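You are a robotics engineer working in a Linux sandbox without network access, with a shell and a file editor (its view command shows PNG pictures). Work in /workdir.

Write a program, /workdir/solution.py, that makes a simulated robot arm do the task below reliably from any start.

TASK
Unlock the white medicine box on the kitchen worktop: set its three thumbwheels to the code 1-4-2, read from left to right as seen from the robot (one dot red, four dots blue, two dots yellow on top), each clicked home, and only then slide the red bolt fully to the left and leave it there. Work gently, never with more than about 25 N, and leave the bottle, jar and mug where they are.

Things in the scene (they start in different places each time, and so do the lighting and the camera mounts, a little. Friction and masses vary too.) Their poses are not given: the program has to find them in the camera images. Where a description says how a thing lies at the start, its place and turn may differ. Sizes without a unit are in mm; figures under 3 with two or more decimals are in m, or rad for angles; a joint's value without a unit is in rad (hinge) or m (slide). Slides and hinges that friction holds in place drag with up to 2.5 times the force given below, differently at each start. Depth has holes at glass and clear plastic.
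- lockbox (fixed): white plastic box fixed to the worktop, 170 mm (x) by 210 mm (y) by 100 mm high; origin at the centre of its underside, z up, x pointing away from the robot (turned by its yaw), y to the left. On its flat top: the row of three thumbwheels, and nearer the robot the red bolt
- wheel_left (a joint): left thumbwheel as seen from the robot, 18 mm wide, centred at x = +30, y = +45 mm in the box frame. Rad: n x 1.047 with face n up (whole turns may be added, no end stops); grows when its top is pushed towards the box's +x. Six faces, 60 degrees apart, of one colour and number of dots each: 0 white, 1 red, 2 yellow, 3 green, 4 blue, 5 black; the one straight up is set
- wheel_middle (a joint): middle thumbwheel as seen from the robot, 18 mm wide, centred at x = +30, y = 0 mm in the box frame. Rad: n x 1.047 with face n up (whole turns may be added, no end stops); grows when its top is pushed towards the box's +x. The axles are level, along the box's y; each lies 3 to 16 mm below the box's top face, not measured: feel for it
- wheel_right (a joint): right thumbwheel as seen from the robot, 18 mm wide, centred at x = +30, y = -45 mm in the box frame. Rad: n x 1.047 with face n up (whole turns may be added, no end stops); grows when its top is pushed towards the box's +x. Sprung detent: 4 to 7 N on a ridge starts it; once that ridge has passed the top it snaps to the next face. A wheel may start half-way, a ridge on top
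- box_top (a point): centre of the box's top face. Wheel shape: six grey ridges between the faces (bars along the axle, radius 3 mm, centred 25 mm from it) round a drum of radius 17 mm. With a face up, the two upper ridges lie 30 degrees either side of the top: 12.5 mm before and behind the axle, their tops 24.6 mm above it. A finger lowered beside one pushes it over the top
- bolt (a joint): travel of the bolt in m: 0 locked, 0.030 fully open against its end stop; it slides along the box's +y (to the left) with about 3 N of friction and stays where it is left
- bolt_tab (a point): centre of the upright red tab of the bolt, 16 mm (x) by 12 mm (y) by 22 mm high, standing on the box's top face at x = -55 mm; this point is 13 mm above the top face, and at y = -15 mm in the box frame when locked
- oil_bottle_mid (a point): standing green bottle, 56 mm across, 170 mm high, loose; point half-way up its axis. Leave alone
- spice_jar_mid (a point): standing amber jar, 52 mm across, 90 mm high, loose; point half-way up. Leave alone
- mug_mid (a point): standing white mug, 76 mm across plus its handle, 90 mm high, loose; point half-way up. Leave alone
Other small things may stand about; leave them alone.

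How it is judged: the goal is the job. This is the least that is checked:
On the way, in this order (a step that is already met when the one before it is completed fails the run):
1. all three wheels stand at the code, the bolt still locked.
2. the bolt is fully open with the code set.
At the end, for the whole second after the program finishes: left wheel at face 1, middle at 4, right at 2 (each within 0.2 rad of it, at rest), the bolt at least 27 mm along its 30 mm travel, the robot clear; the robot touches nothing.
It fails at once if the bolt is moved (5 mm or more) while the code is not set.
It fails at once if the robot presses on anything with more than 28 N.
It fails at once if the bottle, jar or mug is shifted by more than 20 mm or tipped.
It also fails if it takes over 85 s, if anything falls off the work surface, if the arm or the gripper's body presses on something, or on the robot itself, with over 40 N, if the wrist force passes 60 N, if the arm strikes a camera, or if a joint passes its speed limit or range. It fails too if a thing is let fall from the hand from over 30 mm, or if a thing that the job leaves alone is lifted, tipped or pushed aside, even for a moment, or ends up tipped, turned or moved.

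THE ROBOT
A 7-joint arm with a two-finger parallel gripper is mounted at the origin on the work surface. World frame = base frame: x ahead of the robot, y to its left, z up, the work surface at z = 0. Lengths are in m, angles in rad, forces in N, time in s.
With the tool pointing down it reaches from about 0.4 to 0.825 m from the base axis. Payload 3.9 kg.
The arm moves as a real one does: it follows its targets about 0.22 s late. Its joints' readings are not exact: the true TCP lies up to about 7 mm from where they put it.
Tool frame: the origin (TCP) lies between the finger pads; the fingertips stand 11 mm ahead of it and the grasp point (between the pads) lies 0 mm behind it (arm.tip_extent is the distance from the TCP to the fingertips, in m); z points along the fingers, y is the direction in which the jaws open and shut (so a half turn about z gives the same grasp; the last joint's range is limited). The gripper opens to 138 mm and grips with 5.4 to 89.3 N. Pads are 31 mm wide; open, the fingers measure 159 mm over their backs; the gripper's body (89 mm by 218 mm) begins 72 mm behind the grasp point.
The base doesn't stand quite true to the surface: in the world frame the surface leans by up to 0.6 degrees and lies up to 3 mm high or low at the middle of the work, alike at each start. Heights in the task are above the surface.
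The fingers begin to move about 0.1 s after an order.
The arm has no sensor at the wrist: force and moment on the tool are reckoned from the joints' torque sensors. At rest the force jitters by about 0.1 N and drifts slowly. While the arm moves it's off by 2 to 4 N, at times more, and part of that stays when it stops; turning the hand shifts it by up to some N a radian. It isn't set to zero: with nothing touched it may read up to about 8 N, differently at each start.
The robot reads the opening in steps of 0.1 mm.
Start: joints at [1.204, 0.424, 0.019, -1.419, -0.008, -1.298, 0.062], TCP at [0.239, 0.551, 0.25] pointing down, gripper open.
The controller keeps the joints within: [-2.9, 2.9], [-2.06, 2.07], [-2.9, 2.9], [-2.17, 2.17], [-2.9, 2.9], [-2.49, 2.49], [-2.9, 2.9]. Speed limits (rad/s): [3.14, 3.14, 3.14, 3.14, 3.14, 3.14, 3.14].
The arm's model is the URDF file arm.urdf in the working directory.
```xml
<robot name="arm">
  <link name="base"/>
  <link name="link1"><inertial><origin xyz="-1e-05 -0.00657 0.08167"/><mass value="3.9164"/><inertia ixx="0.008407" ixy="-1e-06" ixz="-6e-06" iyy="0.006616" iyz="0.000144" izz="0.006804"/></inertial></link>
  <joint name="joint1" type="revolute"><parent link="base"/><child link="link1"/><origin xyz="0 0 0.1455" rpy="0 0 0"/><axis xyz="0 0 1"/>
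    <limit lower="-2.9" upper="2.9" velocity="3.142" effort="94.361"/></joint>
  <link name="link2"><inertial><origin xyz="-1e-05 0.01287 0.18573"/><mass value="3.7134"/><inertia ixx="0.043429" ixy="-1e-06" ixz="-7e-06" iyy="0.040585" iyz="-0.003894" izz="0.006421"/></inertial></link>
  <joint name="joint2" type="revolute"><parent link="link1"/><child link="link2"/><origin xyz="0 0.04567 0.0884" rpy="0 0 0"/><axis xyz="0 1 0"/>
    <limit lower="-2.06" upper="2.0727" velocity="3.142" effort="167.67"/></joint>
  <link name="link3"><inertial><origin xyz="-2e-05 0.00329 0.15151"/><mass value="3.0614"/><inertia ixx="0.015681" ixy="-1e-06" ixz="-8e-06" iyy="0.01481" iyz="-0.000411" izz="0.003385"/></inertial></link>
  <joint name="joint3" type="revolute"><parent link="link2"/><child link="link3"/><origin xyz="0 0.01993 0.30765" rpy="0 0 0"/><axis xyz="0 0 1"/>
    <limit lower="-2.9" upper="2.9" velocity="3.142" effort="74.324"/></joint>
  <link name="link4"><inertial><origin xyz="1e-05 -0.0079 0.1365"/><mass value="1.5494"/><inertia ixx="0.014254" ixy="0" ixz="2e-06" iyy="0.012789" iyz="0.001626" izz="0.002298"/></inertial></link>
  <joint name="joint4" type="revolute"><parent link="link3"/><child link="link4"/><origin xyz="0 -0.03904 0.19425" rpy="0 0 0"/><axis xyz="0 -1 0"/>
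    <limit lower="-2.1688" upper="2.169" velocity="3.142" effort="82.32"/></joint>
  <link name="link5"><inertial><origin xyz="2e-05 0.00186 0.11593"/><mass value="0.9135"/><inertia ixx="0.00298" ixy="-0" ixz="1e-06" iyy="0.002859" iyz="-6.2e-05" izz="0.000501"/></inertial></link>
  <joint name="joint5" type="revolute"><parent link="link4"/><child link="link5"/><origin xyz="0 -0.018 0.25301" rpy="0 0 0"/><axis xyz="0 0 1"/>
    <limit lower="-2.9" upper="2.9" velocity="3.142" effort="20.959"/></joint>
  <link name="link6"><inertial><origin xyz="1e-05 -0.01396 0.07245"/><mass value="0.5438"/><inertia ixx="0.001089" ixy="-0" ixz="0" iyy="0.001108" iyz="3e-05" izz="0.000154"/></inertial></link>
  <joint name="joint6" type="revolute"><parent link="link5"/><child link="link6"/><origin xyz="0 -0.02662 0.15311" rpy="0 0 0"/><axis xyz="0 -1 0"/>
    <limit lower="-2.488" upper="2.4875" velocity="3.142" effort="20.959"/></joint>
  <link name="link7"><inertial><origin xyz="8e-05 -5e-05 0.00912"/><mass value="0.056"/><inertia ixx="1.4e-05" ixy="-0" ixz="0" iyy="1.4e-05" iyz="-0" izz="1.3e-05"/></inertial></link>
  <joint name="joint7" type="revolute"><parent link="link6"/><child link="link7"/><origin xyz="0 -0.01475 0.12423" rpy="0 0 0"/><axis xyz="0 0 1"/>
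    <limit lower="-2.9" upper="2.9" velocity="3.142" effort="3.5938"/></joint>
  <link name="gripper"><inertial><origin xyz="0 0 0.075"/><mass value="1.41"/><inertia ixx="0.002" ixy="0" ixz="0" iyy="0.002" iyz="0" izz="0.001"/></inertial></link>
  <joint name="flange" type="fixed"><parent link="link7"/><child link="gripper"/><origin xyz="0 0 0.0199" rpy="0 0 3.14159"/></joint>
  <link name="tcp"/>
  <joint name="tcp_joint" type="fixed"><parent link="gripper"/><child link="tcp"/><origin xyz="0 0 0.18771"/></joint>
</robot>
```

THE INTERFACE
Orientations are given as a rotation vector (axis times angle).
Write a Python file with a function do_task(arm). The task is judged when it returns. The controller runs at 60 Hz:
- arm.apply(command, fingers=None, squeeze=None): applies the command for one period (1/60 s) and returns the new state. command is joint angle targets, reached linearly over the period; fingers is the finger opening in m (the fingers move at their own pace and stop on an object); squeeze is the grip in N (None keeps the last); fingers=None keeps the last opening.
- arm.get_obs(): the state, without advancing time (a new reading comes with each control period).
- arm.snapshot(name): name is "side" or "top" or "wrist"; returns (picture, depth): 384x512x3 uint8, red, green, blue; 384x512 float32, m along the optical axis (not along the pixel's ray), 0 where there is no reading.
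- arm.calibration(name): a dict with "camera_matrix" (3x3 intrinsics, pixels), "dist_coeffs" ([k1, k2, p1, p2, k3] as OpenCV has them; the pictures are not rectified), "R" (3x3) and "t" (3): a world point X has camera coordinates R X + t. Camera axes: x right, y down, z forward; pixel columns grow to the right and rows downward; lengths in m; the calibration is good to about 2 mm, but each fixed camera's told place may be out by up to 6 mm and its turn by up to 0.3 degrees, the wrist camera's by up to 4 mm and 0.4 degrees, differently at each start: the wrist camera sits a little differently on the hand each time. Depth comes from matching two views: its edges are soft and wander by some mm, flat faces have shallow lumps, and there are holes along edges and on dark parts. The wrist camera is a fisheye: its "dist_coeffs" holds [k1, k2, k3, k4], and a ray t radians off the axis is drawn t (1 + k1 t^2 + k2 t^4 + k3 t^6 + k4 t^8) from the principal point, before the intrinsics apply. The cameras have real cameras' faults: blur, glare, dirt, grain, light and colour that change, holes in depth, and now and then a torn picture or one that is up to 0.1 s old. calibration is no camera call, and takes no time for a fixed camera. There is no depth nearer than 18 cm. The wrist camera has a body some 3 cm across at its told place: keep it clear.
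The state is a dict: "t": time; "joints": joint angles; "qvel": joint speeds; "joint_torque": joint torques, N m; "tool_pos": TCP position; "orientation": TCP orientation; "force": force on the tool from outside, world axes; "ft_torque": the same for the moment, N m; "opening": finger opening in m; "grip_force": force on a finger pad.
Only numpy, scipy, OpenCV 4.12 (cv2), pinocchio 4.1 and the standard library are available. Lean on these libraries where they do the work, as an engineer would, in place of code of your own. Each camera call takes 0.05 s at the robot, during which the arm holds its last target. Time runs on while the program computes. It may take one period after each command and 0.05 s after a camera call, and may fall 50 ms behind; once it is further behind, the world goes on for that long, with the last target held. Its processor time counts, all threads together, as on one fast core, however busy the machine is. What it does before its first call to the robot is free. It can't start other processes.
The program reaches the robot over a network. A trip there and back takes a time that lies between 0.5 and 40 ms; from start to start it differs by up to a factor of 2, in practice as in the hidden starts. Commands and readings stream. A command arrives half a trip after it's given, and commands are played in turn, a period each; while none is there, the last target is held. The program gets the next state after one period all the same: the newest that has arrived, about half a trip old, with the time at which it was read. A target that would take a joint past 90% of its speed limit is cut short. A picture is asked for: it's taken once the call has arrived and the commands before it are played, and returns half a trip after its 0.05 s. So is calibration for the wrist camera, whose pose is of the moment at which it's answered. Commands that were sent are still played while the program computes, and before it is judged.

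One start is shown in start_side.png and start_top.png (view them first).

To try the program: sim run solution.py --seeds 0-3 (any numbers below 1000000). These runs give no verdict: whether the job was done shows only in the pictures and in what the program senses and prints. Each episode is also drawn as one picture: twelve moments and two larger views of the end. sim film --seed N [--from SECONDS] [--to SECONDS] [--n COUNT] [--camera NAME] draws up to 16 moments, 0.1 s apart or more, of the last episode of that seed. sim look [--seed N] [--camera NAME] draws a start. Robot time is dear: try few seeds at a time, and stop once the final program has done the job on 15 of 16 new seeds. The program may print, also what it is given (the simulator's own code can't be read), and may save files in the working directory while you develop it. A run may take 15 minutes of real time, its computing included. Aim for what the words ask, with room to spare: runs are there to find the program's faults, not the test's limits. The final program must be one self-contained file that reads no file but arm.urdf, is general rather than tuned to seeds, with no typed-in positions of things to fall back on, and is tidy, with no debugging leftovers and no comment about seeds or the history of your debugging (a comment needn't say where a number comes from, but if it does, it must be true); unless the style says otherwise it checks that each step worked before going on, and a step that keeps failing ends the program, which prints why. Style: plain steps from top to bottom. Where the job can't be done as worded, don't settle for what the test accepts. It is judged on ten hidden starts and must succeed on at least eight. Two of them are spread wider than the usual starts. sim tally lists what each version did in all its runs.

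View /workdir/start_side.png

View /workdir/start_top.png

```bash
cd /workdir; ls -la; cat arm.urdf | head -50; sim --help; nproc
```

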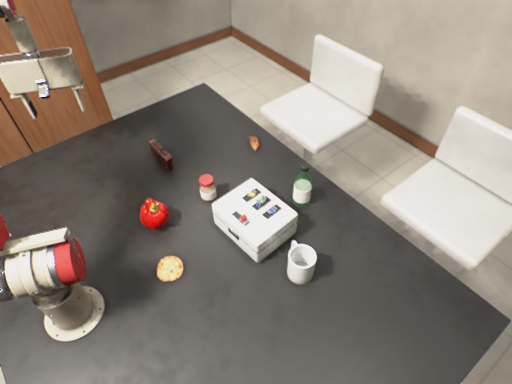

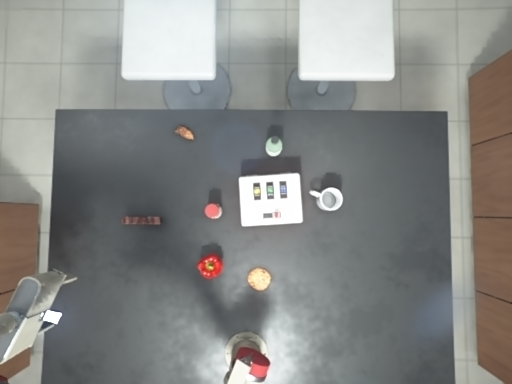

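```text
total 420
drwxr-xr-x  3 agent agent   4096 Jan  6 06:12 .
drwxr-xr-x 23 root  root    4096 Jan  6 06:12 ..
-rw-r--r--  1 agent agent   3475 Jan  1  1970 arm.urdf
drwxr-xr-x  2 agent agent   4096 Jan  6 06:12 pics
-rw-r--r--  1 agent agent 236357 Jan  1  1970 start_side.png
-rw-r--r--  1 agent agent 172983 Jan  1  1970 start_top.png
<robot name="arm">
  <link name="base"/>
  <link name="link1"><inertial><origin xyz="-1e-05 -0.00657 0.08167"/><mass value="3.9164"/><inertia ixx="0.008407" ixy="-1e-06" ixz="-6e-06" iyy="0.006616" iyz="0.000144" izz="0.006804"/></inertial></link>
  <joint name="joint1" type="revolute"><parent link="base"/><child link="link1"/><origin xyz="0 0 0.1455" rpy="0 0 0"/><axis xyz="0 0 1"/>
    <limit lower="-2.9" upper="2.9" velocity="3.142" effort="94.361"/></joint>
  <link name="link2"><inertial><origin xyz="-1e-05 0.01287 0.18573"/><mass value="3.7134"/><inertia ixx="0.043429" ixy="-1e-06" ixz="-7e-06" iyy="0.040585" iyz="-0.003894" izz="0.006421"/></inertial></link>
  <joint name="joint2" type="revolute"><parent link="link1"/><child link="link2"/><origin xyz="0 0.04567 0.0884" rpy="0 0 0"/><axis xyz="0 1 0"/>
    <limit lower="-2.06" upper="2.0727" velocity="3.142" effort="167.67"/></joint>
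  <link name="link3"><inertial><origin xyz="-2e-05 0.00329 0.15151"/><mass value="3.0614"/><inertia ixx="0.015681" ixy="-1e-06" ixz="-8e-06" iyy="0.01481" iyz="-0.000411" izz="0.003385"/></inertial></link>
  <joint name="joint3" type="revolute"><parent link="link2"/><child link="link3"/><origin xyz="0 0.01993 0.30765" rpy="0 0 0"/><axis xyz="0 0 1"/>
    <limit lower="-2.9" upper="2.9" velocity="3.142" effort="74.324"/></joint>
  <link name="link4"><inertial><origin xyz="1e-05 -0.0079 0.1365"/><mass value="1.5494"/><inertia ixx="0.014254" ixy="0" ixz="2e-06" iyy="0.012789" iyz="0.001626" izz="0.002298"/></inertial></link>
  <joint name="joint4" type="revolute"><parent link="link3"/><child link="link4"/><origin xyz="0 -0.03904 0.19425" rpy="0 0 0"/><axis xyz="0 -1 0"/>
    <limit lower="-2.1688" upper="2.169" velocity="3.142" effort="82.32"/></joint>
  <link name="link5"><inertial><origin xyz="2e-05 0.00186 0.11593"/><mass value="0.9135"/><inertia ixx="0.00298" ixy="-0" ixz="1e-06" iyy="0.002859" iyz="-6.2e-05" izz="0.000501"/></inertial></link>
  <joint name="joint5" type="revolute"><parent link="link4"/><child link="link5"/><origin xyz="0 -0.018 0.25301" rpy="0 0 0"/><axis xyz="0 0 1"/>
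    <limit lower="-2.9" upper="2.9" velocity="3.142" effort="20.959"/></joint>
  <link name="link6"><inertial><origin xyz="1e-05 -0.01396 0.07245"/><mass value="0.5438"/><inertia ixx="0.001089" ixy="-0" ixz="0" iyy="0.001108" iyz="3e-05" izz="0.000154"/></inertial></link>
  <joint name="joint6" type="revolute"><parent link="link5"/><child link="link6"/><origin xyz="0 -0.02662 0.15311" rpy="0 0 0"/><axis xyz="0 -1 0"/>
    <limit lower="-2.488" upper="2.4875" velocity="3.142" effort="20.959"/></joint>
  <link name="link7"><inertial><origin xyz="8e-05 -5e-05 0.00912"/><mass value="0.056"/><inertia ixx="1.4e-05" ixy="-0" ixz="0" iyy="1.4e-05" iyz="-0" izz="1.3e-05"/></inertial></link>
  <joint name="joint7" type="revolute"><parent link="link6"/><child link="link7"/><origin xyz="0 -0.01475 0.12423" rpy="0 0 0"/><axis xyz="0 0 1"/>
    <limit lower="-2.9" upper="2.9" velocity="3.142" effort="3.5938"/></joint>
  <link name="gripper"><inertial><origin xyz="0 0 0.075"/><mass value="1.41"/><inertia ixx="0.002" ixy="0" ixz="0" iyy="0.002" iyz="0" izz="0.001"/></inertial></link>
  <joint name="flange" type="fixed"><parent link="link7"/><child link="gripper"/><origin xyz="0 0 0.0199" rpy="0 0 3.14159"/></joint>
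  <link name="tcp"/>
  <joint name="tcp_joint" type="fixed"><parent link="gripper"/><child link="tcp"/><origin xyz="0 0 0.18771"/></joint>
</robot>usage: sim [-h] {run,look,film,tally} ...

positional arguments:
  {run,look,film,tally}

options:
  -h, --help            show this help message and exit
4
```

```bash
cd /workdir; for c in run look film tally; do sim $c --help; done; ls pics; python3 -c "import cv2,pinocchio,scipy;print(cv2.__version__)"; python3 -c "import matplotlib; print(matplotlib.__version__)"; python3 -c "import mujoco"
```

```bash
cd /workdir; for s in 1 2 3; do sim look --seed $s --camera top; done; sim look --seed 1 --camera wrist; ls pics
```

```text
usage: sim run [-h] [--seeds SEEDS] [--film] program

positional arguments:
  program

options:
  -h, --help     show this help message and exit
  --seeds SEEDS
  --film
usage: sim look [-h] [--seed SEED] [--camera CAMERA]

options:
  -h, --help       show this help message and exit
  --seed SEED
  --camera CAMERA
usage: sim film [-h] [--seed SEED] [--from START] [--to STOP] [--n N]
                [--camera CAMERA]

options:
  -h, --help       show this help message and exit
  --seed SEED
  --from START
  --to STOP
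  --n N
  --camera CAMERA
usage: sim tally [-h] [program]

positional arguments:
  program

options:
  -h, --help  show this help message and exit
4.12.0
Traceback (most recent call last):
  File "<string>", line 1, in <module>
    import matplotlib; print(matplotlib.__version__)
    ^^^^^^^^^^^^^^^^^
ModuleNotFoundError: No module named 'matplotlib'
```

```text
picture: /workdir/pics/look_1.png
picture: /workdir/pics/look_2.png
picture: /workdir/pics/look_3.png
picture: /workdir/pics/look_4.png
look_1.png
look_2.png
look_3.png
look_4.png
```

View /workdir/pics/look_1.png

View /workdir/pics/look_2.png

View /workdir/pics/look_3.png

View /workdir/pics/look_4.png

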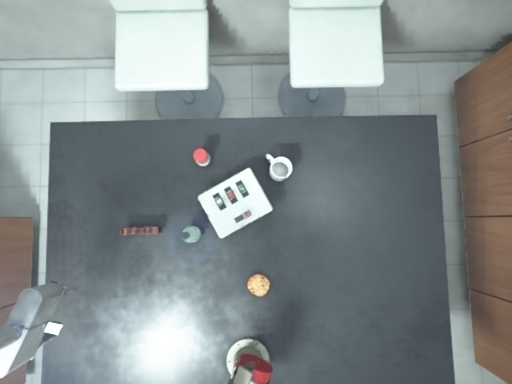

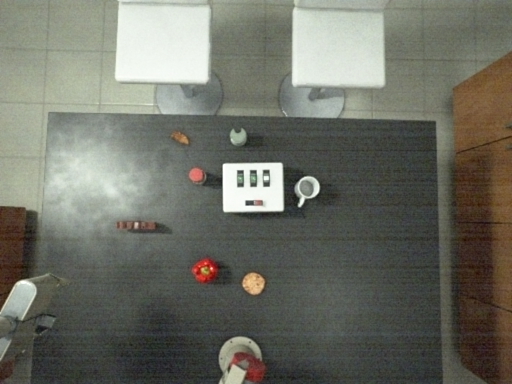

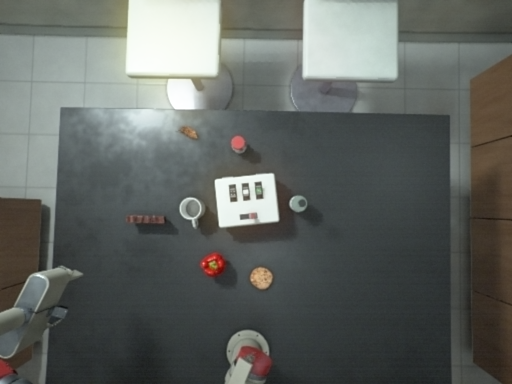

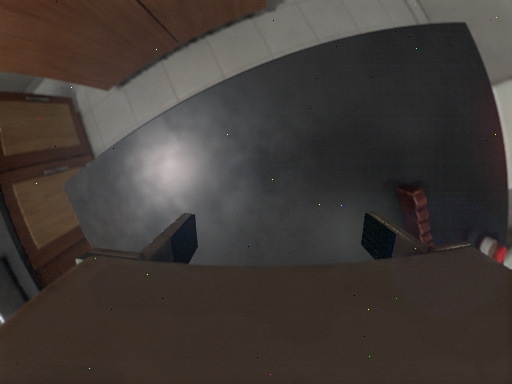

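```bash
cd /workdir; mkdir -p dev data; cat > dev/p0.py <<'E'
import numpy as np, pickle, time
def do_task(arm):
    d={}
    print([a for a in dir(arm) if not a.startswith('_')], arm.tip_extent)
    d['obs']=arm.get_obs(); print(d['obs'])
    for n in ('top','side','wrist'):
        d[n]=arm.snapshot(n); d[n+'_c']=arm.calibration(n); print(n,d[n+'_c'])
    pickle.dump(d,open('data/p0_%d.pkl'%(time.time()*1000%1e8),'wb'))
E
sim run dev/p0.py --seeds 1; ls data
```

```text
seed 1: ran (1.46 s)
  peaks (forces smoothed over 0.04 s; joint_speed as a share of its limit): {'wrist_N': 0.91, 'joint_speed': 0.01}
  printed:
    ['MotionError', 'apply', 'calibration', 'get_obs', 'snapshot', 'tip_extent'] 0.011
    {'t': 0.0, 'joints': array([ 1.19888407,  0.43394452,  0.02593808, -1.41977515, -0.0035818 ,
           -1.29497624,  0.06449069]), 'qvel': array([-0.00384618, -0.00556658,  0.00101967,  0.00982092, -0.00252409,
            0.01098929, -0.00024531]), 'joint_torque': array([ 2.72643243e-02, -2.86825870e+01, -1.04274144e+00,  2.04405104e+01,
           -8.19292148e-01,  4.00826976e-01, -9.97278872e-02]), 'tool_pos': array([0.23693302, 0.55253612, 0.24321025]), 'orientation': array([-2.62719574, -1.71929225,  0.01578135]), 'force': array([-0.32014779, -2.43221351, -0.52361021]), 'ft_torque': array([-0.09448806,  0.03163512, -0.10960791]), 'grip_force': 0.0, 'opening': 0.13752}
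    top {'camera_matrix': array([[341.26933333,   0.        , 255.5       ],
           [  0.        , 341.26933333, 191.5       ],
           [  0.        ,   0.        ,   1.        ]]), 'dist_coeffs': array([-0.05,  0.06,  0.  ,  0.  ,  0.  ]), 'R': array([[-0.02044728, -0.99975873, -0.00802494],
           [-0.9959787 ,  0.02106893, -0.08707776],
           [ 0.08722583,  0.00621216, -0.99616919]]), 't': array([-0.02082835,  0.60344383,  1.22704483])}
    side {'camera_matrix': array([[369.616     ,   0.        , 258.42266667],
           [  0.        , 369.728     , 193.20133333],
           [  0.        ,   0.        ,   1.        ]]), 'dist_coeffs': array([ 5.900e-03, -4.444e-02, -1.500e-04, -7.000e-05,  3.001e-02]), 'R': array([[ 0.77477291, -0.63200344, -0.01728001],
           [-0.48000452, -0.57020944, -0.66667597],
           [ 0.41148828,  0.52481696, -0.74514734]]), 't': array([-0.4865618 ,  0.3283766 ,  0.99533467])}
    wrist {'camera_matrix': array([[240.3232,   0.    , 260.1208],
           [  0.    , 240.4128, 197.1768],
           [  0.    ,   0.    ,   1.    ]]), 'dist_coeffs': array([-0.02517,  0.00395, -0.00415,  0.00069]), 'R': array([[ 0.91628935, -0.40044185, -0.00775588],
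           [-0.38782041, -0.8919134 ,  0.23256359],
           [-0.10004576, -0.21008765, -0.97255027]]), 't': array([0.02559724, 0.55595982, 0.55378104])}
1 run
p0_15992980.pkl
```

```bash
cd /workdir; cat > dev/a0.py <<'E'
import numpy as np, pickle, glob, cv2, pinocchio as pin
from scipy.spatial.transform import Rotation as Rot
d=pickle.load(open(glob.glob('data/p0*')[0],'rb'))
o=d['obs']; R=Rot.from_rotvec(o['orientation']).as_matrix(); c=d['wrist_c']
print('Rtool',R)
C=-c['R'].T@c['t']; print('cam in tool',R.T@(C-o['tool_pos'])); print(R.T@c['R'].T)
m=pin.buildModelFromUrdf('arm.urdf'); dd=m.createData(); pin.framesForwardKinematics(m,dd,o['joints']); print(dd.oMf[m.getFrameId('tcp')])
ims=[]
for n in ('top','side','wrist'):
    dep=d[n][1]; v=cv2.applyColorMap(np.clip((dep-(0.9 if n=='top' else .1))/(.5 if n=='top' else 1.5)*255,0,255).astype(np.uint8),cv2.COLORMAP_JET); v[dep==0]=0
    ims.append(np.vstack([d[n][0][...,::-1],v]))
    print(n,-d[n+'_c']['R'].T@d[n+'_c']['t'])
cv2.imwrite('data/v.png',np.hstack(ims))
E
python3 dev/a0.py
```

View /workdir/data/v.png

```text
Rtool [[ 0.40026357  0.91635195 -0.00939041]
 [ 0.91636992 -0.4003125  -0.0040083 ]
 [-0.00743211 -0.00700071 -0.99994788]]
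cam in tool [ 0.0670953  -0.01941628 -0.16664358]
[[-1.37975394e-04 -9.74281432e-01 -2.25334579e-01]
 [ 9.99999705e-01  3.59777276e-05 -7.67870543e-04]
 [ 7.56229039e-04 -2.25334618e-01  9.74281139e-01]]
  R =
   0.400261    0.916353 -0.00939041
   0.916371    -0.40031  -0.0040083
-0.00743209 -0.00700073   -0.999948
  p = 0.236933 0.552536  0.24321

top [ 0.49356131 -0.04115985  1.27472365]
side [ 0.1250286  -0.64263381  0.95218397]
wrist [0.24756154 0.62246077 0.40948241]
```

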